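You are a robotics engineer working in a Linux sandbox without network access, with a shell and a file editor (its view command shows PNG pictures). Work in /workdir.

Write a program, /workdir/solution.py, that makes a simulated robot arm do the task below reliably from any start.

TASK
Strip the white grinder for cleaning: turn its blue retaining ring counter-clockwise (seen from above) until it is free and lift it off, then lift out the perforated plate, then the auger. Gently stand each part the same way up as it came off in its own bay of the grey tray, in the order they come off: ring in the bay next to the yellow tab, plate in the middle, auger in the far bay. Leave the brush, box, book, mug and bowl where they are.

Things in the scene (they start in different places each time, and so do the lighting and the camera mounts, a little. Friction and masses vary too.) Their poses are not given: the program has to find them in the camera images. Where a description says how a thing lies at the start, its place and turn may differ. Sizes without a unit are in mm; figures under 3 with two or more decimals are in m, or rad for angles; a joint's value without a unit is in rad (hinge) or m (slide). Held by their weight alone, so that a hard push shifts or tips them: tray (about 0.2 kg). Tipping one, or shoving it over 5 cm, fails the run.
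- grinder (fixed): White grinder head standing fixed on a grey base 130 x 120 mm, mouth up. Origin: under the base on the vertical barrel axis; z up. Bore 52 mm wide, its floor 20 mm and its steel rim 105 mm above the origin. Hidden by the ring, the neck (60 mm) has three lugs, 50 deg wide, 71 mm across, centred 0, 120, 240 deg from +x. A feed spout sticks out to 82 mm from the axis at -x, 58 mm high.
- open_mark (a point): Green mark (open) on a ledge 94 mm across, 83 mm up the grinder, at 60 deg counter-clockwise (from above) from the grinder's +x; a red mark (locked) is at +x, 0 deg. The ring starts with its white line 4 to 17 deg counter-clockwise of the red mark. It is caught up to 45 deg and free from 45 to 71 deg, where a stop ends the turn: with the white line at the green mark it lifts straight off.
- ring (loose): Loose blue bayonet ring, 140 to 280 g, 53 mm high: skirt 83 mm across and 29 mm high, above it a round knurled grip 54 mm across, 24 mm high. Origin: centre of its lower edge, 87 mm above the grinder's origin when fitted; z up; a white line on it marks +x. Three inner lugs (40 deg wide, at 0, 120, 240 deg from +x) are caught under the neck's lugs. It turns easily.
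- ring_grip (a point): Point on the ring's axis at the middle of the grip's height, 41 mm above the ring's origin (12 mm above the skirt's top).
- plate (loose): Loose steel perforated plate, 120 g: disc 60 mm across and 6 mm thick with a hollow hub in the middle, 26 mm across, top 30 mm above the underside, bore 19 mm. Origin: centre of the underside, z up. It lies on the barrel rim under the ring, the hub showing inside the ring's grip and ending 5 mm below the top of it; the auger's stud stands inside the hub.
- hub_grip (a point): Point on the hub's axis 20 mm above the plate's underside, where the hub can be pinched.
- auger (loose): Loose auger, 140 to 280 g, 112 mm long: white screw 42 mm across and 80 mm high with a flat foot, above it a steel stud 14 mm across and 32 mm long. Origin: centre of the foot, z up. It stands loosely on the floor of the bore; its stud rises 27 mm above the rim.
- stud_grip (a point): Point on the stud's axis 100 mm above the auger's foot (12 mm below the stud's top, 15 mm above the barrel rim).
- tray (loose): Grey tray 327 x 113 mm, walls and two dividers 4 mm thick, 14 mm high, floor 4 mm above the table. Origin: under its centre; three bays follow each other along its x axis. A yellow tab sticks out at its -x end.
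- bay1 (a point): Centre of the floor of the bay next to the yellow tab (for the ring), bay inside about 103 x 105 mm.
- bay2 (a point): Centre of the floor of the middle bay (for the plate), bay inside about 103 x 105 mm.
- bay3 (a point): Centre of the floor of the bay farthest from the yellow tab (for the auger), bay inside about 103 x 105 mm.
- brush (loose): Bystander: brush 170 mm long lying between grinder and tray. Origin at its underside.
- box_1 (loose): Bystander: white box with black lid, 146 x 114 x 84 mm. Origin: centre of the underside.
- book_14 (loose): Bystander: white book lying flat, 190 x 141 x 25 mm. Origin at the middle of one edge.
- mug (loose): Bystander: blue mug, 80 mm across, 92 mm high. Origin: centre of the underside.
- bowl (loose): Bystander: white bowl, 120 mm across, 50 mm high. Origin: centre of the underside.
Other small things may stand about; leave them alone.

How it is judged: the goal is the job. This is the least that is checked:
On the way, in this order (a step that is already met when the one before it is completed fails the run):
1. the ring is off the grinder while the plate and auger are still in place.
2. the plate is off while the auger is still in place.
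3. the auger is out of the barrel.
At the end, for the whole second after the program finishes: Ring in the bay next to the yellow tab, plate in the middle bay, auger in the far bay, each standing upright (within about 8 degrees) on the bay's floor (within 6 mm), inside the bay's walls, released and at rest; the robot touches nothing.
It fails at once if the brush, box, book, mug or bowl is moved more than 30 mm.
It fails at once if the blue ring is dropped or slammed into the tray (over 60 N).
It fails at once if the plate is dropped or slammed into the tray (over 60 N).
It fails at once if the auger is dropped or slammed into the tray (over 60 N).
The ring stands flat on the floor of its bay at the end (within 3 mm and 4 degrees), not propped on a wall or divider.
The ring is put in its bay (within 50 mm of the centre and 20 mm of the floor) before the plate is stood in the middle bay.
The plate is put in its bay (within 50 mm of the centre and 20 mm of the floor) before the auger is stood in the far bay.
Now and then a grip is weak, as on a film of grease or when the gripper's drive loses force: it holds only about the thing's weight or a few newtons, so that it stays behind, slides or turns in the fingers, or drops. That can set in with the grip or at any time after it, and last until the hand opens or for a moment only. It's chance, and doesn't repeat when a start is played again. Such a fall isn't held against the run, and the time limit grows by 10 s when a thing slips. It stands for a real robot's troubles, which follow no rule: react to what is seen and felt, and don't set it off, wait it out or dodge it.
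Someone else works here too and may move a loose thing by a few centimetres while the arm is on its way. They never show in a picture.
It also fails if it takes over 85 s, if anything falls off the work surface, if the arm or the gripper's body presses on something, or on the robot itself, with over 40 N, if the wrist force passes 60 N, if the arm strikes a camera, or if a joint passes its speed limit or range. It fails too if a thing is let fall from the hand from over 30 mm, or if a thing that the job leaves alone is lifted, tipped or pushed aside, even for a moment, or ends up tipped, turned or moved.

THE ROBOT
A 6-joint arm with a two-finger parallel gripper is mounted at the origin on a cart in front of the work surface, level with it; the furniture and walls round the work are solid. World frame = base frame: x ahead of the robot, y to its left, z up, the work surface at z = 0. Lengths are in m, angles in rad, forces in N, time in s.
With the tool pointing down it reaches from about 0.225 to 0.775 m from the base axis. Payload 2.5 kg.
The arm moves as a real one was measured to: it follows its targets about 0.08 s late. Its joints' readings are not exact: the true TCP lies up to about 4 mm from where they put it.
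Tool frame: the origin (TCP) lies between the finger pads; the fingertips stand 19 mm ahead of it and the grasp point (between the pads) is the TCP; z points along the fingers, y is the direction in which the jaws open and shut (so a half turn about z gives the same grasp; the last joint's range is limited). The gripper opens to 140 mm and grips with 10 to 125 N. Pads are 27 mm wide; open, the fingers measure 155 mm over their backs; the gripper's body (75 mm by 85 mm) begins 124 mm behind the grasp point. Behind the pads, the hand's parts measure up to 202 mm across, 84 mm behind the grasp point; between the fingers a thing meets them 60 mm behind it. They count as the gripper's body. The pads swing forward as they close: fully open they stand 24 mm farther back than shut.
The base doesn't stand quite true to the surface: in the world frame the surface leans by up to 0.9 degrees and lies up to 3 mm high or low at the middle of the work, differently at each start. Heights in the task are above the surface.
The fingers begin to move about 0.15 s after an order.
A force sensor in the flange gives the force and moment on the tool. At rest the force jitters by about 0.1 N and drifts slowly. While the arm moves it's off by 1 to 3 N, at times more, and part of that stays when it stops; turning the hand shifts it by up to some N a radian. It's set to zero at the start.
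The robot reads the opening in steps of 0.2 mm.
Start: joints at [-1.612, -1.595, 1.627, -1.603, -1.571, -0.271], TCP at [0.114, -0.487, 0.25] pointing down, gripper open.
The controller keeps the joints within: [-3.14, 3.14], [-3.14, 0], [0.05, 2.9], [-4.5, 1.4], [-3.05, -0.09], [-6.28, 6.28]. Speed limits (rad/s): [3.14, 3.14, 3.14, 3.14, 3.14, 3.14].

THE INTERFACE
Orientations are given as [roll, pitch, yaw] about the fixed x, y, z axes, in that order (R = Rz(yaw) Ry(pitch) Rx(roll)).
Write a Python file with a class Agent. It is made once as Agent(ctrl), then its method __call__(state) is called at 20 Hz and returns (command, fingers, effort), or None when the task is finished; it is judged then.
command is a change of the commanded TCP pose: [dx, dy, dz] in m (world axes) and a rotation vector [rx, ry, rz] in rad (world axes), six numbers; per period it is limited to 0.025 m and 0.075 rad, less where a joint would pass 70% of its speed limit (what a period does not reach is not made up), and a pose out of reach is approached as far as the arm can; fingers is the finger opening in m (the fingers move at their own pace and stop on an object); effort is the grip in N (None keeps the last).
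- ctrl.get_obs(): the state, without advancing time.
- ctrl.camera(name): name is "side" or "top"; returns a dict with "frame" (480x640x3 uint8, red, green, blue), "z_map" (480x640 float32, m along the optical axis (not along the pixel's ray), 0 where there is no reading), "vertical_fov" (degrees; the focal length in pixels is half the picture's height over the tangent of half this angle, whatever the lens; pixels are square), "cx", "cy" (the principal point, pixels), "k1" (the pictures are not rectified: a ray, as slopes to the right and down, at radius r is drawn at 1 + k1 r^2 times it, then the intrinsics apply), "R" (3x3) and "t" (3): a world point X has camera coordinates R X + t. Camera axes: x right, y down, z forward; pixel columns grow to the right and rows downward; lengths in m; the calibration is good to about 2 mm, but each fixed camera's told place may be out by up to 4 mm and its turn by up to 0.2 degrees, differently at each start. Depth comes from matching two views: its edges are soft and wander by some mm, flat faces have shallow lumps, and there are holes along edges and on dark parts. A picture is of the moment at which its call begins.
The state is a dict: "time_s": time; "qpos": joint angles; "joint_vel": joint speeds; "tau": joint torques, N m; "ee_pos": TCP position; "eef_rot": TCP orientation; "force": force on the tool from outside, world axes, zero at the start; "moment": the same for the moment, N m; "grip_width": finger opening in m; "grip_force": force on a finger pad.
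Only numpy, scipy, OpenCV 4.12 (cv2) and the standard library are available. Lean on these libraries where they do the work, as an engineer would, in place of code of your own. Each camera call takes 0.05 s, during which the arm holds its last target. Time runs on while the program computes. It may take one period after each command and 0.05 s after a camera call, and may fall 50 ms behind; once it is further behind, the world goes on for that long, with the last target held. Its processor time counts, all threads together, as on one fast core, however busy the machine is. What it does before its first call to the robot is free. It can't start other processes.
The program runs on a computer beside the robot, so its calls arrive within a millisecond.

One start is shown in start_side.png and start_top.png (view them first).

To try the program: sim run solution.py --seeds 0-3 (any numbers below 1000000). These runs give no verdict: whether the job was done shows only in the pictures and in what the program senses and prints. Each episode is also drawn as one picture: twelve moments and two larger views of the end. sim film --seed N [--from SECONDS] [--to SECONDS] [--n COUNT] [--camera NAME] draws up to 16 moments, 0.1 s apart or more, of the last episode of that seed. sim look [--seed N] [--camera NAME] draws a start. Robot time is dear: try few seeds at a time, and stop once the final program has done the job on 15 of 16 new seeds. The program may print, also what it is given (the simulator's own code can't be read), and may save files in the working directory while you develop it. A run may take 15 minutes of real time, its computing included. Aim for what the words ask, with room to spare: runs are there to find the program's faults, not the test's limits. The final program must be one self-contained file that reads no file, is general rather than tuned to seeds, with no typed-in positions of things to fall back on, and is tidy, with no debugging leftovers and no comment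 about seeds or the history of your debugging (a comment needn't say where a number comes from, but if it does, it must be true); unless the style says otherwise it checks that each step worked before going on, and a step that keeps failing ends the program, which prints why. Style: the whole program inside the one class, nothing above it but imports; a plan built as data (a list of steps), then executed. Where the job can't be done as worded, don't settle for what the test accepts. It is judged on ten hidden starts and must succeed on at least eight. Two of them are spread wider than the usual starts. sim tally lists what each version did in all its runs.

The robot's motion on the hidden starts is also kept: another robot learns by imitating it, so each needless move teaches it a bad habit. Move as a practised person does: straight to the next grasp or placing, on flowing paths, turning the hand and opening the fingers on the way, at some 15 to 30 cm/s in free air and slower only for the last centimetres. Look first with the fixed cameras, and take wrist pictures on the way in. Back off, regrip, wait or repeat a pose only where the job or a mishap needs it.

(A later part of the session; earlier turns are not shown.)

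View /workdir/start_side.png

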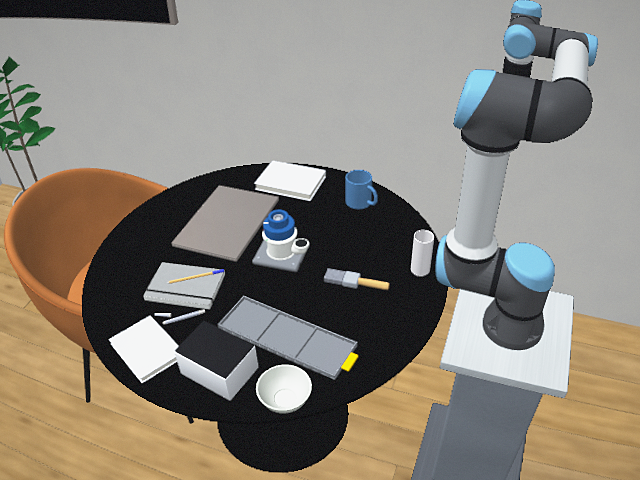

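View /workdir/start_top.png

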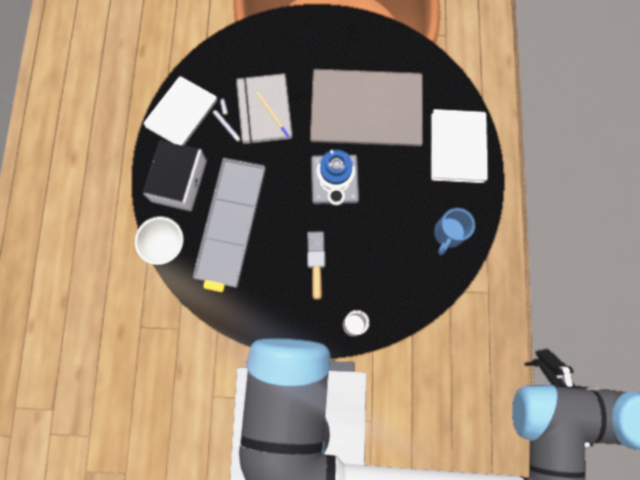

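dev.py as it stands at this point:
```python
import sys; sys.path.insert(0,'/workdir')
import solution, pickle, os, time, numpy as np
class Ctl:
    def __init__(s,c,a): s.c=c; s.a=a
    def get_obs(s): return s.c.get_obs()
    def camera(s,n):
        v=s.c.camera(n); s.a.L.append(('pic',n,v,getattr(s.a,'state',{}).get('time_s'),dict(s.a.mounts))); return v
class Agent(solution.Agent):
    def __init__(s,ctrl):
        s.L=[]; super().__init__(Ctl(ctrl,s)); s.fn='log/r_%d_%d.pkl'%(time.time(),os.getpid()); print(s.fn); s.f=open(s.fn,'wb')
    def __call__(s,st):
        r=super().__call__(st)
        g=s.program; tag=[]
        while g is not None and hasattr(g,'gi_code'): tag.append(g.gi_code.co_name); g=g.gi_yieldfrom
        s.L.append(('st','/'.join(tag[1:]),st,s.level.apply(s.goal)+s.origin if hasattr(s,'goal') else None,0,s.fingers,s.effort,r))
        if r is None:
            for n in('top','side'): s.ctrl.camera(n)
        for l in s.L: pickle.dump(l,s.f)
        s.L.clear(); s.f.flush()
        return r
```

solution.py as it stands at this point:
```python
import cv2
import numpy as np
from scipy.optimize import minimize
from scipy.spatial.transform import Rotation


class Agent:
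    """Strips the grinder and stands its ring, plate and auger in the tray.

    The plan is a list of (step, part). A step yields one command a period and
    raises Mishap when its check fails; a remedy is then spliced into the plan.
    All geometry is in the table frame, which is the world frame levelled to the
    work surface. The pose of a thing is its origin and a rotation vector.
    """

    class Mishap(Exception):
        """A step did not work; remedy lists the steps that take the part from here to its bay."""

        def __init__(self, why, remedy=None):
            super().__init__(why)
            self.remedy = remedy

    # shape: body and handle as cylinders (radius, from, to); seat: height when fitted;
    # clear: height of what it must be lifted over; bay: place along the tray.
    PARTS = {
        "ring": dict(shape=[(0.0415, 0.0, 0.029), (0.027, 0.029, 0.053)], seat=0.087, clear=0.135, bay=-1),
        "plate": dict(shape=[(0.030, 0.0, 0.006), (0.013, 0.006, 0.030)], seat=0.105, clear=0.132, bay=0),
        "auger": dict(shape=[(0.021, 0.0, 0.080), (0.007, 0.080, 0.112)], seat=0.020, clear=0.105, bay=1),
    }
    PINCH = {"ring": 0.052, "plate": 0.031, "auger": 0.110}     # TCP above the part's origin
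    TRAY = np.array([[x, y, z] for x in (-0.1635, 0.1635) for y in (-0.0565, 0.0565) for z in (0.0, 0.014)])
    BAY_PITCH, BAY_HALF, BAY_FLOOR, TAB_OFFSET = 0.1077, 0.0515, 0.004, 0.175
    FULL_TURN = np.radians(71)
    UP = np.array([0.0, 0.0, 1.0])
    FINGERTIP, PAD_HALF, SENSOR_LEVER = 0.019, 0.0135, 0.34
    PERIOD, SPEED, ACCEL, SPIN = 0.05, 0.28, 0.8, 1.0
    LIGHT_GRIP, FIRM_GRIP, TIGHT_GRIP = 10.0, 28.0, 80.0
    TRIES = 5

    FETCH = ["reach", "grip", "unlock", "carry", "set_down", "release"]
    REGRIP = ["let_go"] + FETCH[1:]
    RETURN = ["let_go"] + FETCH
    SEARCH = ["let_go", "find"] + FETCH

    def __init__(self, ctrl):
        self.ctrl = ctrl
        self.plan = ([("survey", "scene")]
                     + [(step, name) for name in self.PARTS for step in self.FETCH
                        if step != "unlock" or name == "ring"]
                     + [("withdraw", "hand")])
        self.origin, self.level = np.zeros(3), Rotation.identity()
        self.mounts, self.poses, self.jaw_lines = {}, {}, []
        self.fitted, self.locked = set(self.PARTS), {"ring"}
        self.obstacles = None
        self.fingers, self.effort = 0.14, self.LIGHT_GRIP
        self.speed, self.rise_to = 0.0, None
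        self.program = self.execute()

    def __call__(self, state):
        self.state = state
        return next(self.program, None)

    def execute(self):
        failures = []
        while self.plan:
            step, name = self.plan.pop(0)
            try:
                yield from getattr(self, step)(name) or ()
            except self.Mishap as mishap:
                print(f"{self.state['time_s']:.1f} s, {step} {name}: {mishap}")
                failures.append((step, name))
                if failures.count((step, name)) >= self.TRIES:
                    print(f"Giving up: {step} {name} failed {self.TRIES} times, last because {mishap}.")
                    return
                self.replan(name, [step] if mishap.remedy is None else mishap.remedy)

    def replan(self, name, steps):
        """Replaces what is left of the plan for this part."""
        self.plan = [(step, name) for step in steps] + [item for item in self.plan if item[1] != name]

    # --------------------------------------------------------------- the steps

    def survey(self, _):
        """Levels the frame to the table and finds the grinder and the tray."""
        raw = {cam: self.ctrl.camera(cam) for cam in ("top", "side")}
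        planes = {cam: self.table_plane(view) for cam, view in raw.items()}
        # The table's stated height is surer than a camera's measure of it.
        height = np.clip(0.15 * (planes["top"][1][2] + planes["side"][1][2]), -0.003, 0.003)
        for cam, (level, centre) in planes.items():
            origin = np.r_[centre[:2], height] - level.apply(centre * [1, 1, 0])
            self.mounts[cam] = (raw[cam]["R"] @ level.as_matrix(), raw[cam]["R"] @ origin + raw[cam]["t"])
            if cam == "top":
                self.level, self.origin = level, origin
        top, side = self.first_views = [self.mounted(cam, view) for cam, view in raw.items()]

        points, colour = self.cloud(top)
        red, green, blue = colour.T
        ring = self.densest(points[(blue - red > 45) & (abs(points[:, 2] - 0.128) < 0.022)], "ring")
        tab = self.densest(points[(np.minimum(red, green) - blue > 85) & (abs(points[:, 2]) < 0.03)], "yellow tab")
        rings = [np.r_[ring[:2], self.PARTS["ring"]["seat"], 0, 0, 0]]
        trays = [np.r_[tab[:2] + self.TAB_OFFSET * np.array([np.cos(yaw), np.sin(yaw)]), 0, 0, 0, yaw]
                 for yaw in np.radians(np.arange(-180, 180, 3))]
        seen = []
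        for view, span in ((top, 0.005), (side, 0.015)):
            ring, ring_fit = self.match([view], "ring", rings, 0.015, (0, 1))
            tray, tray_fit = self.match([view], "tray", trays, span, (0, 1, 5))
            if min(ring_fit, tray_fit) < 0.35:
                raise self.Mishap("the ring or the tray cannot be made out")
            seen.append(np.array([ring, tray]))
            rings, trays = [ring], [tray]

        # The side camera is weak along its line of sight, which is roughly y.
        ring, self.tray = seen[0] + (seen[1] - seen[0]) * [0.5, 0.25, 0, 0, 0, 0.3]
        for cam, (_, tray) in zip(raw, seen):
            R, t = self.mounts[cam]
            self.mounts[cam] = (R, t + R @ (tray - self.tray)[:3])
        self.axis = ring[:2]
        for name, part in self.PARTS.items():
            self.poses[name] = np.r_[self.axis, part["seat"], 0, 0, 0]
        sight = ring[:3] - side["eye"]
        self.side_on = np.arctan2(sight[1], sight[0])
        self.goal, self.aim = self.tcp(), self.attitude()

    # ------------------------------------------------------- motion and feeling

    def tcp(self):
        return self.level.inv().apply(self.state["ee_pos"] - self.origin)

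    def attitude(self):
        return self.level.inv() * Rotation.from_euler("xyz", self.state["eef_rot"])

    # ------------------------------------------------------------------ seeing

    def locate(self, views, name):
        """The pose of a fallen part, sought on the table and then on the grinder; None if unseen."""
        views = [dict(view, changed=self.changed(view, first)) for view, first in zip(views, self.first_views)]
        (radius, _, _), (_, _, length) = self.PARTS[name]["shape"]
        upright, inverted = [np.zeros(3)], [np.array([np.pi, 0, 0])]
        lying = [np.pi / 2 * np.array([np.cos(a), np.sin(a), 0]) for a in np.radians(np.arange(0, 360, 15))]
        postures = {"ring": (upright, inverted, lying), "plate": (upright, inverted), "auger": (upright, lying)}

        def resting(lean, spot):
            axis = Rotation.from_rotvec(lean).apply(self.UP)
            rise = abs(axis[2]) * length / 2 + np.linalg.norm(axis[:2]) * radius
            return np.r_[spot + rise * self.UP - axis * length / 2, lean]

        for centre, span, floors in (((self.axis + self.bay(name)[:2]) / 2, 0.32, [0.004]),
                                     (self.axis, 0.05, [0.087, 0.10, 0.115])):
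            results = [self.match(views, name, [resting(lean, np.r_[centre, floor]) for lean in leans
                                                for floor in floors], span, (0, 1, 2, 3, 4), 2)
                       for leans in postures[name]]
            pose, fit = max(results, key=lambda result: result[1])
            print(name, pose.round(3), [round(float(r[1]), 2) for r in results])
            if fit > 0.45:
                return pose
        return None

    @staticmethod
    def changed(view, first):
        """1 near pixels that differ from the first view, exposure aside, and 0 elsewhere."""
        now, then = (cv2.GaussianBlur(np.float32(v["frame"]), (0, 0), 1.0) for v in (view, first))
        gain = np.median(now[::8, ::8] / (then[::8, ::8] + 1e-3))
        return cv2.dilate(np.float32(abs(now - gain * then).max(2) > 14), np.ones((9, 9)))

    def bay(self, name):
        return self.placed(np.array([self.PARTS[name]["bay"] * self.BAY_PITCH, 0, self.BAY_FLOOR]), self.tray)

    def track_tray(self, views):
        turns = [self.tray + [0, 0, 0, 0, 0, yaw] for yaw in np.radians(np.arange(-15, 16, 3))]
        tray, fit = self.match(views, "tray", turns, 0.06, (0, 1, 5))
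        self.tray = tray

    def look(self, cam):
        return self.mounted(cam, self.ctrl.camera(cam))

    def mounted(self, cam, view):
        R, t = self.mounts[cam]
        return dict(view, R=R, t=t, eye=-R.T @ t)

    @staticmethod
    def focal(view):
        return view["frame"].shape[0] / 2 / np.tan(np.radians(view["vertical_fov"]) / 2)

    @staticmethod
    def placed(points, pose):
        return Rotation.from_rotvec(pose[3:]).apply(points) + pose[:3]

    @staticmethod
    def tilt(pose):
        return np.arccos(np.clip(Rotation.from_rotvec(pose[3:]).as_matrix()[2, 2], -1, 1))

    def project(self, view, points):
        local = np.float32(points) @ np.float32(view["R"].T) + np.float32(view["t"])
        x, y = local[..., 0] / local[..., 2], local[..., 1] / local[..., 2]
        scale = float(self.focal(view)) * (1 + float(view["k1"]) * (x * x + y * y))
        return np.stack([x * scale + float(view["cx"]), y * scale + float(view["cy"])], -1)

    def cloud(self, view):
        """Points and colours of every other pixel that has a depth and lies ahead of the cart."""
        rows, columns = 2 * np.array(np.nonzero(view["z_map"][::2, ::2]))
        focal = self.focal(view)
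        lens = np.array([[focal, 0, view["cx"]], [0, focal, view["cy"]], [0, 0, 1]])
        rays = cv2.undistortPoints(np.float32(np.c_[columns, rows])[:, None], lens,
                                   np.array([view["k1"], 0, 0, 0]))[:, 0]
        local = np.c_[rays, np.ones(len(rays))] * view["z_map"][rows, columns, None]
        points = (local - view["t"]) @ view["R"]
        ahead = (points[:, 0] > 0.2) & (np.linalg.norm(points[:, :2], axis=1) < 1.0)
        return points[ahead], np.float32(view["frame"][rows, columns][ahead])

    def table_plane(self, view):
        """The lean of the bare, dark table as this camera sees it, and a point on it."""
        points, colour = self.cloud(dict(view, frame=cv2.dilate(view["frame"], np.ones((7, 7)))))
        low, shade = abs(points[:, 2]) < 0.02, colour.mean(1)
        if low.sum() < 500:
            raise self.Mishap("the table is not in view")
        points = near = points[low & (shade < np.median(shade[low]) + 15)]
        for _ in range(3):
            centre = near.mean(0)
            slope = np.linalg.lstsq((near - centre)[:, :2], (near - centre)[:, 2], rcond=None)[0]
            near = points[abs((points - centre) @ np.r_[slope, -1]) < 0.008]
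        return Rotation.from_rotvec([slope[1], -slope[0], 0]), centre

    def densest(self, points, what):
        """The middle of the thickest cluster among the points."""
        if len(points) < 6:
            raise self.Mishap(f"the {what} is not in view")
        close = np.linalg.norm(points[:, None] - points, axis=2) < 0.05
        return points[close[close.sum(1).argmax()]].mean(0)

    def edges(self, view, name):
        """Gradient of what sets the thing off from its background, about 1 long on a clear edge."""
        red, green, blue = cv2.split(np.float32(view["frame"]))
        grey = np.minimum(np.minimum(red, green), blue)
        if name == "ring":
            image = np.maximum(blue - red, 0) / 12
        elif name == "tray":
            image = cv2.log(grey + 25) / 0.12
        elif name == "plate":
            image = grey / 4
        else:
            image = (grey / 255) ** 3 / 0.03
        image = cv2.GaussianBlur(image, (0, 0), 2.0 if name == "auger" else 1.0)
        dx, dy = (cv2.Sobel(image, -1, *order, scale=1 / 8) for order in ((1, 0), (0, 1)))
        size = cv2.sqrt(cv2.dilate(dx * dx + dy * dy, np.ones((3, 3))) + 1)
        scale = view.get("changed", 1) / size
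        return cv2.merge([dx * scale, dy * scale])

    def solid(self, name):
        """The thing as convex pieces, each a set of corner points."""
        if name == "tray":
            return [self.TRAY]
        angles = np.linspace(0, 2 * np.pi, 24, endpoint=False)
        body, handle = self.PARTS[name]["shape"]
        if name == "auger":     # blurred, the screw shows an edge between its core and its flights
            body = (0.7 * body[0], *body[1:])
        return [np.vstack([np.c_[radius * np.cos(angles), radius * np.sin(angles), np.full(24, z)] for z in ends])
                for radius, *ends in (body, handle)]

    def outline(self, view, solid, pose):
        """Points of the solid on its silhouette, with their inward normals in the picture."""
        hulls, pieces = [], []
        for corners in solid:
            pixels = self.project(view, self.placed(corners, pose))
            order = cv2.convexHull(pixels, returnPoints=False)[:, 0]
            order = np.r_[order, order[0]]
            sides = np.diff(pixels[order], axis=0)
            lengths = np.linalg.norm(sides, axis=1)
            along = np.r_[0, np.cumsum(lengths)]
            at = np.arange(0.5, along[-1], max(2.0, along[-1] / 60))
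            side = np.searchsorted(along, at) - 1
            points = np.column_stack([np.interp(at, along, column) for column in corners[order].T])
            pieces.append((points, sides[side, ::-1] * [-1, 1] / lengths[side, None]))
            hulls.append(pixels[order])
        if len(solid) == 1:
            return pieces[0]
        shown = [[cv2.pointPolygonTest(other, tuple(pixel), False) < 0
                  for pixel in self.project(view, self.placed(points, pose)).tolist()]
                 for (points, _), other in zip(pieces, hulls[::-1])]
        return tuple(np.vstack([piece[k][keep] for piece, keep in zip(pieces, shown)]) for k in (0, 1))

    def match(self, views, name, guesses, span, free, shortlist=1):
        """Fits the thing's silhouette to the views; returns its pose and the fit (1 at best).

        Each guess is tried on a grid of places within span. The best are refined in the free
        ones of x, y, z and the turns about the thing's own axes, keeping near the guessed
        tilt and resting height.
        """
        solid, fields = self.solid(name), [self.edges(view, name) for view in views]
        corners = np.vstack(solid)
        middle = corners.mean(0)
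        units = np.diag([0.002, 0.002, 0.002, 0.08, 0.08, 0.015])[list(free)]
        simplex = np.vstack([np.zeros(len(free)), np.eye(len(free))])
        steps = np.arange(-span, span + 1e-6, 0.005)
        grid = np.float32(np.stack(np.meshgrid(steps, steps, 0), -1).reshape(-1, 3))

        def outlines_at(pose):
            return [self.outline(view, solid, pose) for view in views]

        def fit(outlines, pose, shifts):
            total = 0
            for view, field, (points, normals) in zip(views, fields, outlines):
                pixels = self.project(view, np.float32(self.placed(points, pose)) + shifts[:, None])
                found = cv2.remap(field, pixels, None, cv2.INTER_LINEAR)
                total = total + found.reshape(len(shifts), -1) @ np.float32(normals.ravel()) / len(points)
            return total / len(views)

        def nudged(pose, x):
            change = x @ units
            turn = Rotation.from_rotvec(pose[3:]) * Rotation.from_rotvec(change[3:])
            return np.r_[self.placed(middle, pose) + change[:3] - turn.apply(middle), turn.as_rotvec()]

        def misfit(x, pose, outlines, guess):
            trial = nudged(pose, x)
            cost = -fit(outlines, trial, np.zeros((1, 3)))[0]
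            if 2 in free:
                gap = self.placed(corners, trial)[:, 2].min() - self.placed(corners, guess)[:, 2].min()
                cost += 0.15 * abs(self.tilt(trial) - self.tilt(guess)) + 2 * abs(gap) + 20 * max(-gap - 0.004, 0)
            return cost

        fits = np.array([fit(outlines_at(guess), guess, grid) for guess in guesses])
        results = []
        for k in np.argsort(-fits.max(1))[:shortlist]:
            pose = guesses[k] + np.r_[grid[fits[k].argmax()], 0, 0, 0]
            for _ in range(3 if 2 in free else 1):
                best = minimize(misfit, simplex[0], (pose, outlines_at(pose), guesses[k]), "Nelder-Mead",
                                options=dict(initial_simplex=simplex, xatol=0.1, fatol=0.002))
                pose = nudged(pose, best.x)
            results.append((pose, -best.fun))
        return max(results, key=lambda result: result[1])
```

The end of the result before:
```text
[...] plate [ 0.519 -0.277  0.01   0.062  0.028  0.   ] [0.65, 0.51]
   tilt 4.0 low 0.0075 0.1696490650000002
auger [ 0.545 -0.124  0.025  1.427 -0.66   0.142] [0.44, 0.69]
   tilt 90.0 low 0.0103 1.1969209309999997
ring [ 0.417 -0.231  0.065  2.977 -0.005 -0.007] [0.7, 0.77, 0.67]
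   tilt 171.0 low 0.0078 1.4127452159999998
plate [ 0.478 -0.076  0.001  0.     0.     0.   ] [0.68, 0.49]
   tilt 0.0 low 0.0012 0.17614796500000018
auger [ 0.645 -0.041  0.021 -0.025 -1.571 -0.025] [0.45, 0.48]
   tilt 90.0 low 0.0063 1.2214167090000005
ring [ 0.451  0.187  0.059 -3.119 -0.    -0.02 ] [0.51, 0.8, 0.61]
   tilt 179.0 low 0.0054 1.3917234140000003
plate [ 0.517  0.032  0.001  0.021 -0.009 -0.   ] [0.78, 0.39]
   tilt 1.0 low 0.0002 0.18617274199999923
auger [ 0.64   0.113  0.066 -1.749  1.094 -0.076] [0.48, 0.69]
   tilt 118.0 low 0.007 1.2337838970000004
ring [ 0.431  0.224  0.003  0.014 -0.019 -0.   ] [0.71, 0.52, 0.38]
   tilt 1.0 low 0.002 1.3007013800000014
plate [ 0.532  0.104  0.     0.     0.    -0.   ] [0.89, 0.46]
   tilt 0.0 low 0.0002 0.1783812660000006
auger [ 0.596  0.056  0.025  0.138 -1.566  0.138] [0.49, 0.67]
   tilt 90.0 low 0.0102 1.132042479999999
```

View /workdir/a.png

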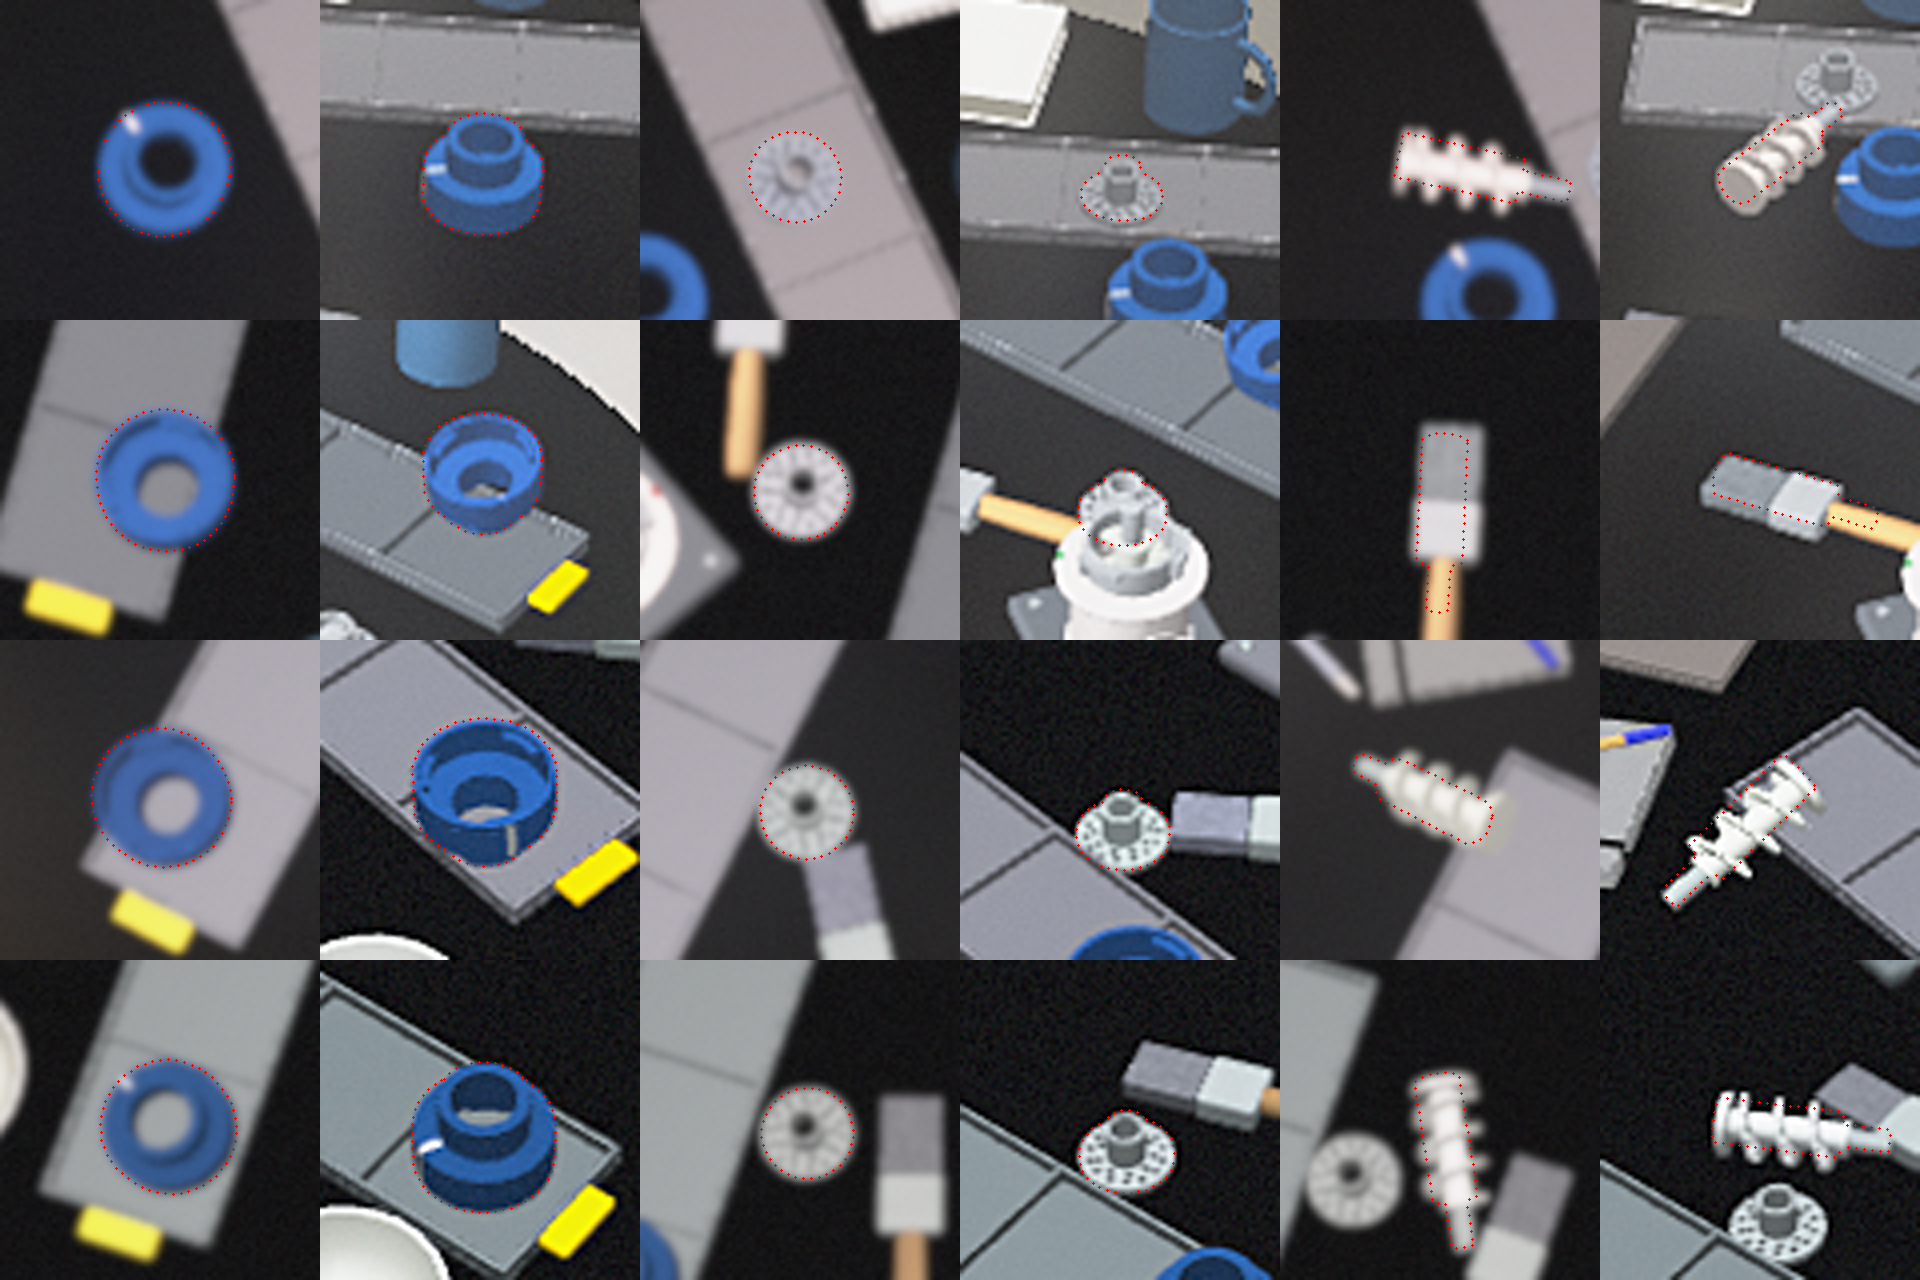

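```bash
cd /workdir; python3 - <<'E'
s=open('solution.py').read()
a=s.index('    # ------------------------------------------------------- motion and feeling'); b=s.index('    # ------------------------------------------------------------------ seeing')
s=s[:a]+'''    def reach(self, name):
        """Brings the open fingers down round the part."""
        pose = self.poses[name]
        again = name == self.tried
        self.tried = name
        if name in self.fitted:
            aim = self.aim if again and self.lean(self.aim) < 0.01 else self.downward(
                self.side_on - 0.75 * self.FULL_TURN * (name in self.locked))
            self.grasp = dict(goal=pose[:3] + self.PINCH[name] * self.UP, aim=aim, width=self.handle_width(name))
            self.grasp["opening"] = self.grasp["width"] + (0.034 if name in self.locked else 0.026)
            entry = self.top_of(name) + self.FINGERTIP + 0.010
        else:
            self.grasp = min(self.grasps(name), key=lambda grasp: self.awkwardness(**grasp))
            entry = max(self.top_of(name), self.headroom(self.grasp["goal"])) + self.FINGERTIP + 0.020
        goal, aim, opening = (self.grasp[key] for key in ("goal", "aim", "opening"))

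        path, share = self.arc(goal, entry)
        left = np.linalg.norm(path - goal, axis=1)
        limit = np.maximum(4.0 * (left - 0.020), 0.025) if again else np.maximum(4.0 * left, 0.04)
        rest = self.state["force"][2]
        for command in self.follow(path, limit, aim, share):
            if self.rise_to is None or self.goal[2] >= self.rise_to:
                self.fingers, self.rise_to = opening, None
            yield command
            if self.state["force"][2] - rest > 8 and np.linalg.norm((self.goal - goal)[:2]) < 0.01:
                self.speed = 0.0
                yield self.command(self.tcp() + 0.003 * self.UP)
                if self.goal[2] - goal[2] > 0.012:
                    raise self.Mishap("the fingers landed on something", self.SEARCH)
                break

    def grip(self, name):
        """Closes lightly, gives way until the part is centred, then holds firmly."""
        self.fingers, self.effort = 0.0, self.LIGHT_GRIP
        yield self.command(self.goal)
        if name in self.fitted and self.state["grip_width"] > self.grasp["width"] + 0.02:
            self.track_tray(["top", "side"])    # while the fingers get going
        yield self.command(self.goal)
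        self.zero, self.weak = self.state, False
        firm = self.FIRM_GRIP if self.tilt(self.poses[name]) < self.STANDING else self.TIGHT_GRIP
        for _ in range(40):
            push, gap = self.push(), self.state["grip_width"] - self.grasp["width"]
            if gap < -self.squeeze():
                raise self.Mishap("the fingers closed on nothing", self.SEARCH)
            if gap < 0.002 and self.state["grip_force"] > 0 and abs(push[1]) < 5:
                if self.effort == firm:
                    break
                self.effort = firm
            step = self.give_way(push)
            if abs(push[1]) > 6:    # one finger is there first, by half the gap
                step += self.aim.apply([0, np.sign(push[1]) * np.clip(0.12 * gap, 0, 0.001), 0])
            yield self.command(self.goal + step)
        else:
            raise self.Mishap("the fingers did not settle on it", self.SEARCH)
        self.grasp.update(goal=self.goal, aim=self.aim)
        self.offset = self.aim.inv().apply(self.poses[name][:3] - self.goal)
        if name in self.fitted:
            self.offset[1] = 0.0

    def unlock(self, name):
        """Turns the ring until its stop is felt, following its axis by feel."""
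        if name not in self.locked:
            return
        start, turned, rate, radius = self.aim, 0.0, 0.0, 0.0
        while self.wrench()[1][2] < 0.2 + 0.015 * np.linalg.norm(self.push()[:2]):
            self.check_held(name)
            if self.weak or turned > self.FULL_TURN + 0.15:
                raise self.Mishap("the grip is too weak to turn it to the stop", self.REGRIP)
            self.jaw_lines.append((self.attitude().apply([0, 1, 0])[:2], self.tcp()[:2]))
            rate = min(rate + 3.0 * self.PERIOD, 0.8)
            turned += rate * self.PERIOD
            # A hand that is off the axis has to circle it; the side push tells the radius.
            push = self.push()
            radius = np.clip(radius + 0.002 * push[1] * rate * self.PERIOD, -0.012, 0.012)
            step = self.give_way(push) + self.aim.apply([0, radius * rate * self.PERIOD, 0])
            yield self.command(self.goal + step, Rotation.from_rotvec(turned * self.UP) * start)
        self.locked.discard(name)
        eased = Rotation.from_rotvec(-0.06 * self.UP) * self.attitude()
        eased = self.downward(eased.as_euler("xyz")[2])
        yield self.command(self.goal, Rotation.concatenate([self.aim, eased]).mean())
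        yield self.command(self.goal, eased)

        # The axis lay midway between the pads throughout, which corrects the cameras.
        jaws, places = np.reshape(self.jaw_lines, (-1, 2, 2)).transpose(1, 0, 2)
        misses = (jaws * (places - self.axis)).sum(1)
        error = np.r_[np.linalg.solve(jaws.T @ jaws + 0.05 * np.eye(2), jaws.T @ misses), 0]
        self.origin, self.goal = self.origin + self.level.apply(error), self.goal - error
        self.jaw_lines = [(jaw, place - error[:2]) for jaw, place in self.jaw_lines]
        self.grasp.update(goal=self.goal, aim=self.aim)
        self.offset = self.aim.inv().apply(self.poses[name][:3] - self.goal) * [1, 0, 1]

    def carry(self, name):
        """Lifts the part clear and brings it, turned as it is to stand, to just above its bay."""
        start, pose = self.goal, self.poses[name]
        aim, self.posture = min(self.placings(name), key=lambda placing: placing[2])[:2]
        goal = self.place(name, aim) + 0.040 * self.UP
        if name in self.fitted:
            self.rise_to = start[2] + self.PARTS[name]["clear"] - pose[2] + 0.008
            entry = goal[2] + 0.005
        else:
            swing = self.PARTS[name]["shape"][0][0] * (self.tilt(pose) > self.STANDING)
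            entry = max(self.headroom(goal) + np.linalg.norm(self.offset) + swing + 0.015, goal[2] + 0.005)
            self.rise_to = max(entry, start[2] + 0.03)
        path, share = self.arc(goal, entry)
        limit = 0.06 + 3.0 * np.linalg.norm(path - start, axis=1)
        for command in self.follow(path, limit, aim, share, 0.10):
            yield command
            self.check_held(name)
            lifting = np.linalg.norm((self.goal - start)[:2]) < 0.001 and self.goal[2] < self.rise_to
            if lifting and self.weak:
                raise self.Mishap("the grip is too weak to lift it", ["put_back"] + self.REGRIP)
            if lifting and self.zero["force"][2] - self.state["force"][2] > 18:
                self.locked = self.fitted & {"ring"}
                raise self.Mishap("it is caught", ["put_back"] + self.REGRIP)
            if not lifting and self.goal[2] > self.rise_to + 0.01 and self.weak:
                self.effort = self.TIGHT_GRIP
        self.fitted.discard(name)

    def set_down(self, name):
        """Lowers the part until the floor of its bay is felt."""
        self.track_tray(["side"])
        goal = self.place(name, self.aim)
        rest, sideways = self.state["force"][2], np.zeros(2)
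        while self.state["force"][2] - rest < 5:
            self.check_held(name)
            miss, height = (goal - self.goal)[:2], self.goal[2] - goal[2]
            if height < -0.025:
                raise self.Mishap("no floor was felt", self.SEARCH)
            sideways += np.clip(np.clip(5.0 * miss, -0.1, 0.1) - sideways, -0.04, 0.04)
            sink = np.interp(height, [0.003, 0.008, 0.020, 0.040], [0.015, 0.028, 0.032, 0.10])
            if np.linalg.norm(miss) > 0.004:    # stay above the walls until over the bay
                sink = np.clip(5.0 * (height - 0.025), 0.0, sink)
            yield self.command(self.goal + self.PERIOD * np.r_[sideways, -sink])
        self.speed, self.shortfall = 0.0, self.tcp()[2] - goal[2]
        yield self.command(np.r_[self.goal[:2], self.tcp()[2]])
        self.track_tray(["side"])
        if np.linalg.norm((self.place(name, self.aim) - self.goal)[:2]) > self.room(name) - 0.003:
            raise self.Mishap("the tray has moved from under it", ["lift_again", "set_down", "release"])

    def release(self, name):
        """Lets the part go; one that did not touch down as expected is looked at."""
        disturbed = self.tilt(self.poses[name]) > 0 or self.weak or abs(self.shortfall) > 0.004
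        self.poses[name] = self.resting(name, self.posture, self.bay(name))
        yield from self.let_go(name)
        if self.tilt(self.poses[name]) > self.STANDING:
            self.replan(name, self.SEARCH[1:])
        elif disturbed:
            yield from self.withdraw(name)
            if not self.seen_in_bay(name):
                raise self.Mishap("it is not seen standing in its bay", self.SEARCH[1:])

    def withdraw(self, _):
        """Raises the fingers clear of what they have let go."""
        if self.rise_to is not None and self.rise_to > self.goal[2]:
            yield from self.straight(np.r_[self.goal[:2], self.rise_to], self.SPEED)

    def inspect(self, name):
        """Makes sure that the tall, tippy part has stayed up."""
        yield self.command(self.goal)
        points = self.cloud(self.look("side"))[0] - self.bay(name)
        if np.sum((np.linalg.norm(points[:, :2], axis=1) < 0.055) & (abs(points[:, 2] - 0.075) < 0.02)) < 5:
            raise self.Mishap("it has not stayed up", self.SEARCH[1:])

    # ------------------------------------------------------------ the remedies

    def let_go(self, name):
        """Comes to rest and opens the fingers."""
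        self.fingers = self.grasp["opening"]
        yield from self.halt()
        for _ in range(20):
            yield self.command(self.goal)
            if self.state["grip_width"] > self.grasp["width"] + 0.006:
                self.rise_to = self.top_of(name) + self.FINGERTIP + 0.012
                return
        raise self.Mishap("the fingers did not open")

    def put_back(self, name):
        """Lowers the part to where it was gripped."""
        yield from self.halt()
        rest = self.zero["force"][2]
        for command in self.straight(self.grasp["goal"], 0.03 + 3.0 * max(self.goal[2] - self.grasp["goal"][2] - 0.02, 0)):
            yield command
            if self.state["force"][2] - rest > 8:
                self.speed = 0.0
                yield self.command(self.tcp())
                break

    def lift_again(self, _):
        yield from self.straight(self.goal + 0.035 * self.UP, self.SPEED)

    def find(self, name):
        """Moves the arm out of both cameras' way and looks for the part."""
        spots = np.array([self.axis, self.bay("ring")[:2], self.goal[:2]])
        bearing = max(np.arctan2(spots[:, 1], spots[:, 0]).min() - 0.55, -1.3)
        lookout = np.array([0.42 * np.cos(bearing), 0.42 * np.sin(bearing), 0.25])
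        self.rise_to = max(self.goal[2], 0.17)
        path, share = self.arc(lookout, lookout[2])
        yield from self.follow(path, self.SPEED, self.downward(self.aim.as_euler("xyz")[2]), share)
        yield self.command(self.goal)
        self.rise_to = None
        views = self.track_tray(["top", "side"])
        pose = self.locate(views, name)
        self.fitted.discard(name)
        if pose is None:    # hidden, so it can only be back on its seat
            pose = np.r_[self.axis, self.PARTS[name]["seat"], 0, 0, 0]
            self.fitted.add(name)
        elif name == "plate" and self.tilt(pose) > self.STANDING:
            raise self.Mishap("it lies upside down, where the fingers cannot turn it over")
        elif self.in_bay(name, pose, 0.002):
            self.replan(name, [])
        self.poses[name] = pose
        self.obstacles = self.clutter(views[0], name)

    # ---------------------------------------------------- grasps and placings

    def handle_width(self, name):
        return 2 * self.PARTS[name]["shape"][1][0]

    def top_of(self, name):
        return self.placed(np.vstack(self.solid(name)), self.poses[name])[:, 2].max()

    def bay(self, name):
        return self.placed(np.array([self.PARTS[name]["bay"] * self.BAY_PITCH, 0, self.BAY_FLOOR]), self.tray)

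    def room(self, name):
        return self.BAY_HALF - self.PARTS[name]["shape"][0][0]

    def in_bay(self, name, pose, margin):
        miss = Rotation.from_rotvec(self.tray[3:]).inv().apply(pose[:3] - self.bay(name))
        return abs(miss[:2]).max() < self.room(name) - margin and miss[2] < 0.012 and self.tilt(pose) < 0.3

    def resting(self, name, posture, spot):
        """The pose of the part, turned by the rotation vector posture, at rest on spot."""
        (radius, _, _), (_, _, length) = self.PARTS[name]["shape"]
        axis = Rotation.from_rotvec(posture).apply(self.UP)
        rise = abs(axis[2]) * length / 2 + np.linalg.norm(axis[:2]) * radius
        return np.r_[spot + rise * self.UP - axis * length / 2, posture]

    def place(self, name, aim):
        """Where the TCP is when the held part rests in its bay."""
        return self.resting(name, self.posture, self.bay(name))[:3] - aim.apply(self.offset)

    def downward(self, yaw, lean=(0, 0, 0)):
        """The tool pointing down at this yaw and then leant, or the half turn from it that is nearer."""
        options = [Rotation.from_rotvec(lean) * Rotation.from_euler("xyz", [np.pi, 0, yaw + half]) for half in (0, np.pi)]
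        return min(options, key=lambda option: (option * self.aim.inv()).magnitude())

    @staticmethod
    def lean(aim):
        return np.arccos(np.clip(-aim.as_matrix()[2, 2], -1, 1))

    def grasps(self, name):
        """Ways to take hold of a fallen part."""
        pose = self.poses[name]
        axis, tilt = Rotation.from_rotvec(pose[3:]).apply(self.UP), self.tilt(pose)
        heading, handle = np.arctan2(axis[1], axis[0]), self.handle_width(name)
        body = 2 * self.PARTS[name]["shape"][0][0]
        compass = np.radians(np.arange(0, 360, 15))
        # Each is (distance up the part's axis, width there, yaw of the jaws, lean of the tool, its heading).
        if tilt < self.STANDING:
            ways = [(self.PINCH[name], handle, yaw, tilt, heading) for yaw in compass[:12]]
        elif tilt < self.INVERTED:
            holds = [(0.057, handle)] if name == "ring" else [(0.062, body), (0.045, body), (0.106, handle)]
            ways = [(along, width, heading, np.clip(tilt - slant, 0, 0.95), heading)
                    for along, width in holds for slant in (0.9, 1.1)]
        else:
            ways = [(0.012, body, yaw, np.pi / 4, yaw) for yaw in compass]
        for along, width, yaw, lean, towards in ways:
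            aim = self.downward(yaw, lean * np.array([-np.sin(towards), np.cos(towards), 0]))
            goal = pose[:3] + along * axis
            floor = max(self.placed(np.vstack(self.solid(name)), pose)[:, 2].min() - 0.006, 0)
            goal[2] = max(goal[2], floor + 0.005 + self.FINGERTIP * np.cos(lean) + self.PAD_HALF * np.sin(lean))
            yield dict(goal=goal, aim=aim, width=width, opening=width + 0.022)

    def placings(self, name):
        """Ways to put the held part in its bay, as (aim, posture, cost).

        An inverted part goes only half way over, onto its side, to be taken again from there.
        """
        pose, tilt = self.poses[name], self.tilt(self.poses[name])
        axis = Rotation.from_rotvec(pose[3:]).apply(self.UP)
        if name in self.fitted:
            yaw = self.aim.as_euler("xyz")[2]
            askew = (self.side_on - yaw + np.pi / 2) % np.pi - np.pi / 2
            yield self.downward(yaw + askew * (abs(askew) > 0.5)), np.zeros(3), 0
            return
        wanted = self.UP if tilt < self.INVERTED else -self.aim.apply(self.UP) * [1, 1, 0]
        righting = Rotation.align_vectors([wanted], [axis])[0]
        for yaw in np.radians(np.arange(-180, 180, 15)):
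            turn = Rotation.from_rotvec(yaw * self.UP) * righting
            self.posture = Rotation.align_vectors([turn.apply(axis)], [self.UP])[0].as_rotvec()
            aim = turn * self.aim
            yield aim, self.posture, self.awkwardness(self.place(name, aim), aim, **{
                key: self.grasp[key] for key in ("width", "opening")})

    def awkwardness(self, goal, aim, width, opening):
        """A cost for the hand at this pose: what it would brush, how far it stretches and turns."""
        points = aim.inv().apply(self.obstacles - goal)
        cost = 0.0
        for half_x, half_y, back, front in ((self.PAD_HALF, opening / 2 + 0.014, -0.060, self.FINGERTIP),
                                            (0.022, 0.065 + opening / 4, -0.124, -0.050),
                                            (0.045, 0.045, -0.360, -0.124)):
            outside = (abs(points - [0, 0, (back + front) / 2]) - [half_x, half_y, (front - back) / 2]).max(1)
            cost += np.clip(1 - outside / 0.005, 0, 3).sum()
        wrist = np.linalg.norm((goal - self.SENSOR_LEVER * aim.apply(self.UP))[:2])
        return cost + 1000 * max(0.33 - wrist, wrist - 0.76, 0) + (aim * self.aim.inv()).magnitude()

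    def headroom(self, goal):
        """Height of the tallest thing near the way from the hand to goal."""
        way = np.linspace(self.goal[:2], goal[:2], 30)
        near = np.linalg.norm(self.obstacles[:, None, :2] - way, axis=2).min(1) < 0.08
        return self.obstacles[near, 2].max(initial=0.014)

    # ------------------------------------------------------ motion and feeling

    def tcp(self):
        return self.level.inv().apply(self.state["ee_pos"] - self.origin)

    def attitude(self):
        return self.level.inv() * Rotation.from_euler("xyz", self.state["eef_rot"])

    def command(self, goal, aim=None):
        """Moves the commanded pose (self.goal, self.aim) on by one period."""
        aim = self.aim if aim is None else aim
        self.stride = goal - self.goal
        change = self.level.apply([self.stride, (aim * self.aim.inv()).as_rotvec()])
        self.goal, self.aim = np.array(goal), aim
        return change.ravel(), self.fingers, self.effort

    def halt(self):
        """Brakes along the present heading."""
        braking = 3 * self.ACCEL * self.PERIOD
        while self.speed > braking:
            yield self.command(self.goal + self.stride * (1 - braking / self.speed))
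            self.speed -= braking
        self.speed = 0.0

    def straight(self, goal, limit):
        yield from self.follow(np.linspace(self.goal, goal, 30), limit, self.aim, np.zeros(30))

    def arc(self, goal, entry):
        """A path straight up to self.rise_to, over in a curve, and straight down from height entry.

        Also returns, for each point, the share of the hand's turn that is done; it turns in the curve.
        """
        start, last = self.goal, np.r_[goal[:2], entry]
        span = np.linalg.norm((goal - start)[:2])
        if self.rise_to is None:
            first, second, third = start, start + (last - start) * [0.4, 0.4, 0], last + 0.08 * self.UP
        else:
            first, bend = np.r_[start[:2], max(self.rise_to, start[2])], np.clip(0.3 * span, 0.015, 0.04)
            second = np.r_[start[:2], max(first[2] + bend, entry)]
            third = np.r_[goal[:2], max(entry + bend, first[2])]
        u = np.linspace(0, 1, 200)[:, None]
        curve = (1 - u) ** 3 * first + 3 * u * (1 - u) * ((1 - u) * second + u * third) + u ** 3 * last
        if span < 0.008 and self.lean(self.aim) < 0.01 and start[2] - goal[2] > 0.01 and self.tried_on_axis(goal):
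            curve = start + u * (np.r_[goal[:2], (start[2] + goal[2]) / 2] - start)
        path = np.vstack([start, curve, goal])
        along = np.r_[0, np.cumsum(np.linalg.norm(np.diff(path, axis=0), axis=1))]
        even = np.linspace(0, along[-1], int(along[-1] / 0.002) + 3)
        share = np.interp(even, along[[1, -2]], [0, 1])
        return np.column_stack([np.interp(even, along, column) for column in path.T]), share ** 2 * (3 - 2 * share)

    def tried_on_axis(self, goal):
        return np.linalg.norm(goal[:2] - self.axis) < 1e-6

    def follow(self, path, limit, aim, share, end_speed=0.0):
        """Runs along an evenly spaced path as fast as limit and the bends allow, turning the hand to aim."""
        spacing = max(np.linalg.norm(np.diff(path, axis=0), axis=1).max(), 1e-6)
        start, turn = self.aim, (aim * self.aim.inv()).as_rotvec()
        bend = np.linalg.norm(np.gradient(np.gradient(path, axis=0), axis=0), axis=1) / spacing ** 2
        twist = np.linalg.norm(turn) * np.gradient(share) / spacing
        limit = np.minimum(np.minimum(limit, self.SPEED), self.SPIN / (twist + 1e-9))
        square = np.minimum(limit ** 2, 1.5 * self.ACCEL / (bend + 1e-9))
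        square[[0, -1]] = self.speed ** 2, end_speed ** 2
        gain = 2 * self.ACCEL * spacing * np.arange(len(path))
        square = np.minimum(np.minimum.accumulate(square - gain) + gain,
                            np.minimum.accumulate((square + gain)[::-1])[::-1] - gain)
        speed = np.sqrt(np.maximum(square, 0))
        times = np.r_[0, np.cumsum(2 * spacing / (speed[1:] + speed[:-1]))]
        for time in np.linspace(0, times[-1], int(np.ceil(times[-1] / self.PERIOD)) + 1)[1:]:
            *goal, done, self.speed = (np.interp(time, times, column) for column in (*path.T, share, speed))
            yield self.command(goal, Rotation.from_rotvec(done * turn) * start)

    def wrench(self):
        """Force and moment on the tool since the grip began, in tool axes."""
        to_tool = Rotation.from_euler("xyz", self.state["eef_rot"]).inv()
        return to_tool.apply([self.state[key] - self.zero[key] for key in ("force", "moment")])

    def push(self):
        """Force on the fingers; its sideways part is taken from the moment, which drifts less."""
        force, moment = self.wrench()
        return np.array([moment[1] / self.SENSOR_LEVER, -moment[0] / self.SENSOR_LEVER, force[2]])

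    def give_way(self, push):
        return self.aim.apply(np.clip(push * [3e-5, 3e-5, 1.2e-5], -0.0006, 0.0006))

    def squeeze(self):
        """How far the opening may read below the width of what is held."""
        return max(0.008, 0.2 * self.grasp["width"])

    def check_held(self, name):
        """Notes a grip that has gone weak, and raises Mishap if the part is out of the fingers."""
        self.weak = self.weak or self.state["grip_force"] < 0.8 * self.FIRM_GRIP
        if self.state["grip_width"] < self.grasp["width"] - self.squeeze():
            if name in self.fitted and np.linalg.norm(self.tcp()[:2] - self.grasp["goal"][:2]) < 0.004:
                raise self.Mishap("it stayed behind", self.RETURN)
            raise self.Mishap("it fell from the fingers", self.SEARCH)

'''+s[b:]
a=s.index('    def locate(self'); b=s.index('    @staticmethod\n    def changed')
s=s[:a]+'''    def track_tray(self, cameras):
        """Finds the tray again, with both cameras if one is unsure; returns the views."""
        views = [self.look(cam) for cam in cameras]
        turns = [self.tray + [0, 0, 0, 0, 0, yaw] for yaw in np.radians(np.arange(-15, 16, 3))]
        tray, fit = self.match(views, "tray", turns, 0.06, (0, 1, 5))
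        shift = np.linalg.norm(self.placed(self.TRAY, tray) - self.placed(self.TRAY, self.tray), axis=1).mean()
        print(round(self.state["time_s"], 2), "tray", cameras, round(shift * 1e3, 1), round(fit, 2))
        if shift > 0.003 and fit < 0.5 and len(views) == 1:
            return self.track_tray(["top", "side"])
        if shift > 0.003 and fit > 0.25:
            self.tray = tray
        return views

    def seen_in_bay(self, name):
        pose, fit = self.match([self.look("side")], name, [np.r_[self.bay(name), 0, 0, 0]], 0.03, (0, 1))
        print("seen", name, pose[:3] - self.bay(name), fit)
        return fit > 0.45 and self.in_bay(name, pose, 0.006)

    def locate(self, views, name):
        """The pose of a fallen part, sought on the table and then on the grinder; None if unseen."""
        views = [dict(view, changed=self.changed(view, first)) for view, first in zip(views, self.first_views)]
        upright, inverted = [np.zeros(3)], [np.array([np.pi, 0, 0])]
        lying = [np.pi / 2 * np.array([np.cos(a), np.sin(a), 0]) for a in np.radians(np.arange(0, 360, 15))]
        kinds = {"ring": (upright, inverted, lying), "plate": (upright, inverted), "auger": (upright, lying)}
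        for centre, span, floors in (((self.axis + self.bay(name)[:2]) / 2, 0.32, [self.BAY_FLOOR]),
                                     (self.axis, 0.05, [0.087, 0.10, 0.115])):
            guesses = [[self.resting(name, posture, np.r_[centre, floor]) for posture in kind for floor in floors]
                       for kind in kinds[name]]
            results = [self.match(views, name, kind, span, (0, 1, 2, 3, 4), 2) for kind in guesses]
            pose, fit = max(results, key=lambda result: result[1])
            print(name, pose.round(3), [round(float(r[1]), 2) for r in results])
            if fit > 0.52:
                return pose
        return None

    def clutter(self, view, name):
        """Points that fill everything on the table but this part."""
        points, colour = self.cloud(view)
        over_tray = (abs(Rotation.from_rotvec(self.tray[3:]).inv().apply(points - self.tray[:3]))[:, :2]
                     < self.TRAY[:, :2].max(0) + 0.005).all(1)
        # Depth misses low things, but anything bright on the dark table stands on it.
        bright = (colour.max(1) > 100) & ~over_tray & (points[:, 2] > -0.02)
        points[bright, 2] = np.maximum(points[bright, 2], 0.018)
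        keep = (bright | (points[:, 2] > 0.03)) & (points[:, 2] < 0.16)
        for radius, *ends in self.PARTS[name]["shape"]:
            spine = self.placed(np.linspace(*ends, 12)[:, None] * self.UP, self.poses[name])
            keep &= np.linalg.norm(points[:, None, :2] - spine[:, :2], axis=2).min(1) > radius + 0.007
        half_x, half_y, height = self.TRAY.max(0) - [0.002, 0.002, 0]
        walls = ([[x, y, height] for x in np.linspace(-half_x, half_x, 66) for y in (-half_y, half_y)]
                 + [[x, y, height] for x in np.linspace(-half_x, half_x, 4) for y in np.linspace(-half_y, half_y, 22)])
        tops = np.vstack([points[keep], self.placed(np.array(walls), self.tray)]
                         + [self.placed(np.vstack(self.solid(other)), self.poses[other])
                            for other in self.PARTS if other != name])
        columns = np.vstack([tops - depth * self.UP for depth in np.arange(0, 0.15, 0.012)])
        return columns[columns[:, 2] > 0.002]

'''+s[b:]
a=s.index('    def bay(self',s.index('def changed')); b=s.index('    def look(self')
s=s[:a]+s[b:]
s=s.replace('+ [("withdraw", "hand")])','+ [("withdraw", "auger"), ("inspect", "auger")])')
s=s.replace("        self.obstacles = None\n","        self.tried = None\n").replace("10.0, 28.0, 80.0","10.0, 28.0, 60.0")
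s=s.replace("    UP = np","    STANDING, INVERTED = np.radians([40, 135])     # tilts that bound lying on the side\n    UP = np")
s=s.replace('''        self.plan = [(step, name) for step in steps] + [item for item in self.plan if item[1] != name]''','''        self.plan = ([(step, name) for step in steps]
                     + [(step, part) for step, part in self.plan if part != name or step not in self.SEARCH])''')
s=s.replace('''                self.replan(name, [step] if mishap.remedy is None else mishap.remedy)''','''                if mishap.remedy is None:
                    self.plan.insert(0, (step, name))
                else:
                    self.replan(name, mishap.remedy)''')
s=s.replace('''raise self.Mishap("it has not stayed up", self.SEARCH[1:])''','''raise self.Mishap("it has not stayed up", self.SEARCH[1:] + ["withdraw", "inspect"])''')
open('solution.py','w').write(s)
E
sim run dev.py --seeds 20-23
```

```text
seed 20: ran (26.07 s, 0.07 s of it while the program computed)
  peaks (forces smoothed over 0.04 s; joint_speed as a share of its limit): {'wrist_N': 23.42, 'joint_speed': 0.37}; upsets: ['tray was moved 26 mm at 6.7 s']
  printed:
    log/r_1799218393_1613.pkl
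    3.02 tray ['top', 'side'] 0.3 0.74
    7.52 tray ['side'] 27.0 0.6
    9.07 tray ['side'] 1.2 0.63
    12.22 tray ['top', 'side'] 1.0 0.71
    14.97 tray ['side'] 1.0 0.63
    16.27 tray ['side'] 1.1 0.62
    19.47 tray ['top', 'side'] 1.1 0.71
    22.62 tray ['side'] 0.7 0.62
    23.87 tray ['side'] 1.3 0.65
seed 21: ran (21.82 s, 0.07 s of it while the program computed)
  peaks (forces smoothed over 0.04 s; joint_speed as a share of its limit): {'wrist_N': 13.32, 'joint_speed': 0.35}
  printed:
    log/r_1799218393_1616.pkl
    3.92 tray ['top', 'side'] 1.0 0.57
    7.33 tray ['side'] 0.6 0.73
    8.53 tray ['side'] 0.8 0.73
    10.82 tray ['top', 'side'] 0.8 0.59
    12.68 tray ['side'] 0.8 0.71
    13.88 tray ['side'] 0.7 0.71
    16.18 tray ['top', 'side'] 0.6 0.59
    18.38 tray ['side'] 0.9 0.71
    19.62 tray ['side'] 0.9 0.72
seed 22: ran (21.71 s, 0.06 s of it while the program computed)
  peaks (forces smoothed over 0.04 s; joint_speed as a share of its limit): {'wrist_N': 21.59, 'joint_speed': 0.44}
  printed:
    log/r_1799218393_1621.pkl
    3.01 tray ['top', 'side'] 0.4 0.75
    6.46 tray ['side'] 0.8 0.65
    7.76 tray ['side'] 0.0 0.66
    10.01 tray ['top', 'side'] 0.2 0.73
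    12.01 tray ['side'] 0.1 0.65
    13.16 tray ['side'] 0.3 0.66
    seen plate [ 0.00084091 -0.00198956  0.        ] 0.7359704971313477
    15.91 tray ['top', 'side'] 0.2 0.73
    18.36 tray ['side'] 0.3 0.64
    19.56 tray ['side'] 0.2 0.64
seed 23: ran (24.12 s, 0.07 s of it while the program computed)
  peaks (forces smoothed over 0.04 s; joint_speed as a share of its limit): {'wrist_N': 20.94, 'joint_speed': 0.37}; upsets: ['tray was moved 27 mm at 2.1 s']
  printed:
    log/r_1799218393_1620.pkl
    4.07 tray ['top', 'side'] 27.0 0.61
    7.62 tray ['side'] 2.9 0.76
    8.97 tray ['side'] 2.6 0.77
    11.27 tray ['top', 'side'] 0.7 0.57
    11.8 s, carry plate: the grip is too weak to lift it
    12.72 tray ['top', 'side'] 0.3 0.57
    14.67 tray ['side'] 2.1 0.74
    15.97 tray ['side'] 2.3 0.74
    18.32 tray ['top', 'side'] 0.6 0.59
    20.67 tray ['side'] 1.6 0.75
    21.92 tray ['side'] 1.8 0.74
seed 20 drawn, picture: /workdir/pics/film_20_20.png
seed 21 drawn, picture: /workdir/pics/film_20_21.png
seed 22 drawn, picture: /workdir/pics/film_20_22.png
seed 23 drawn, picture: /workdir/pics/film_20_23.png
4 run
```

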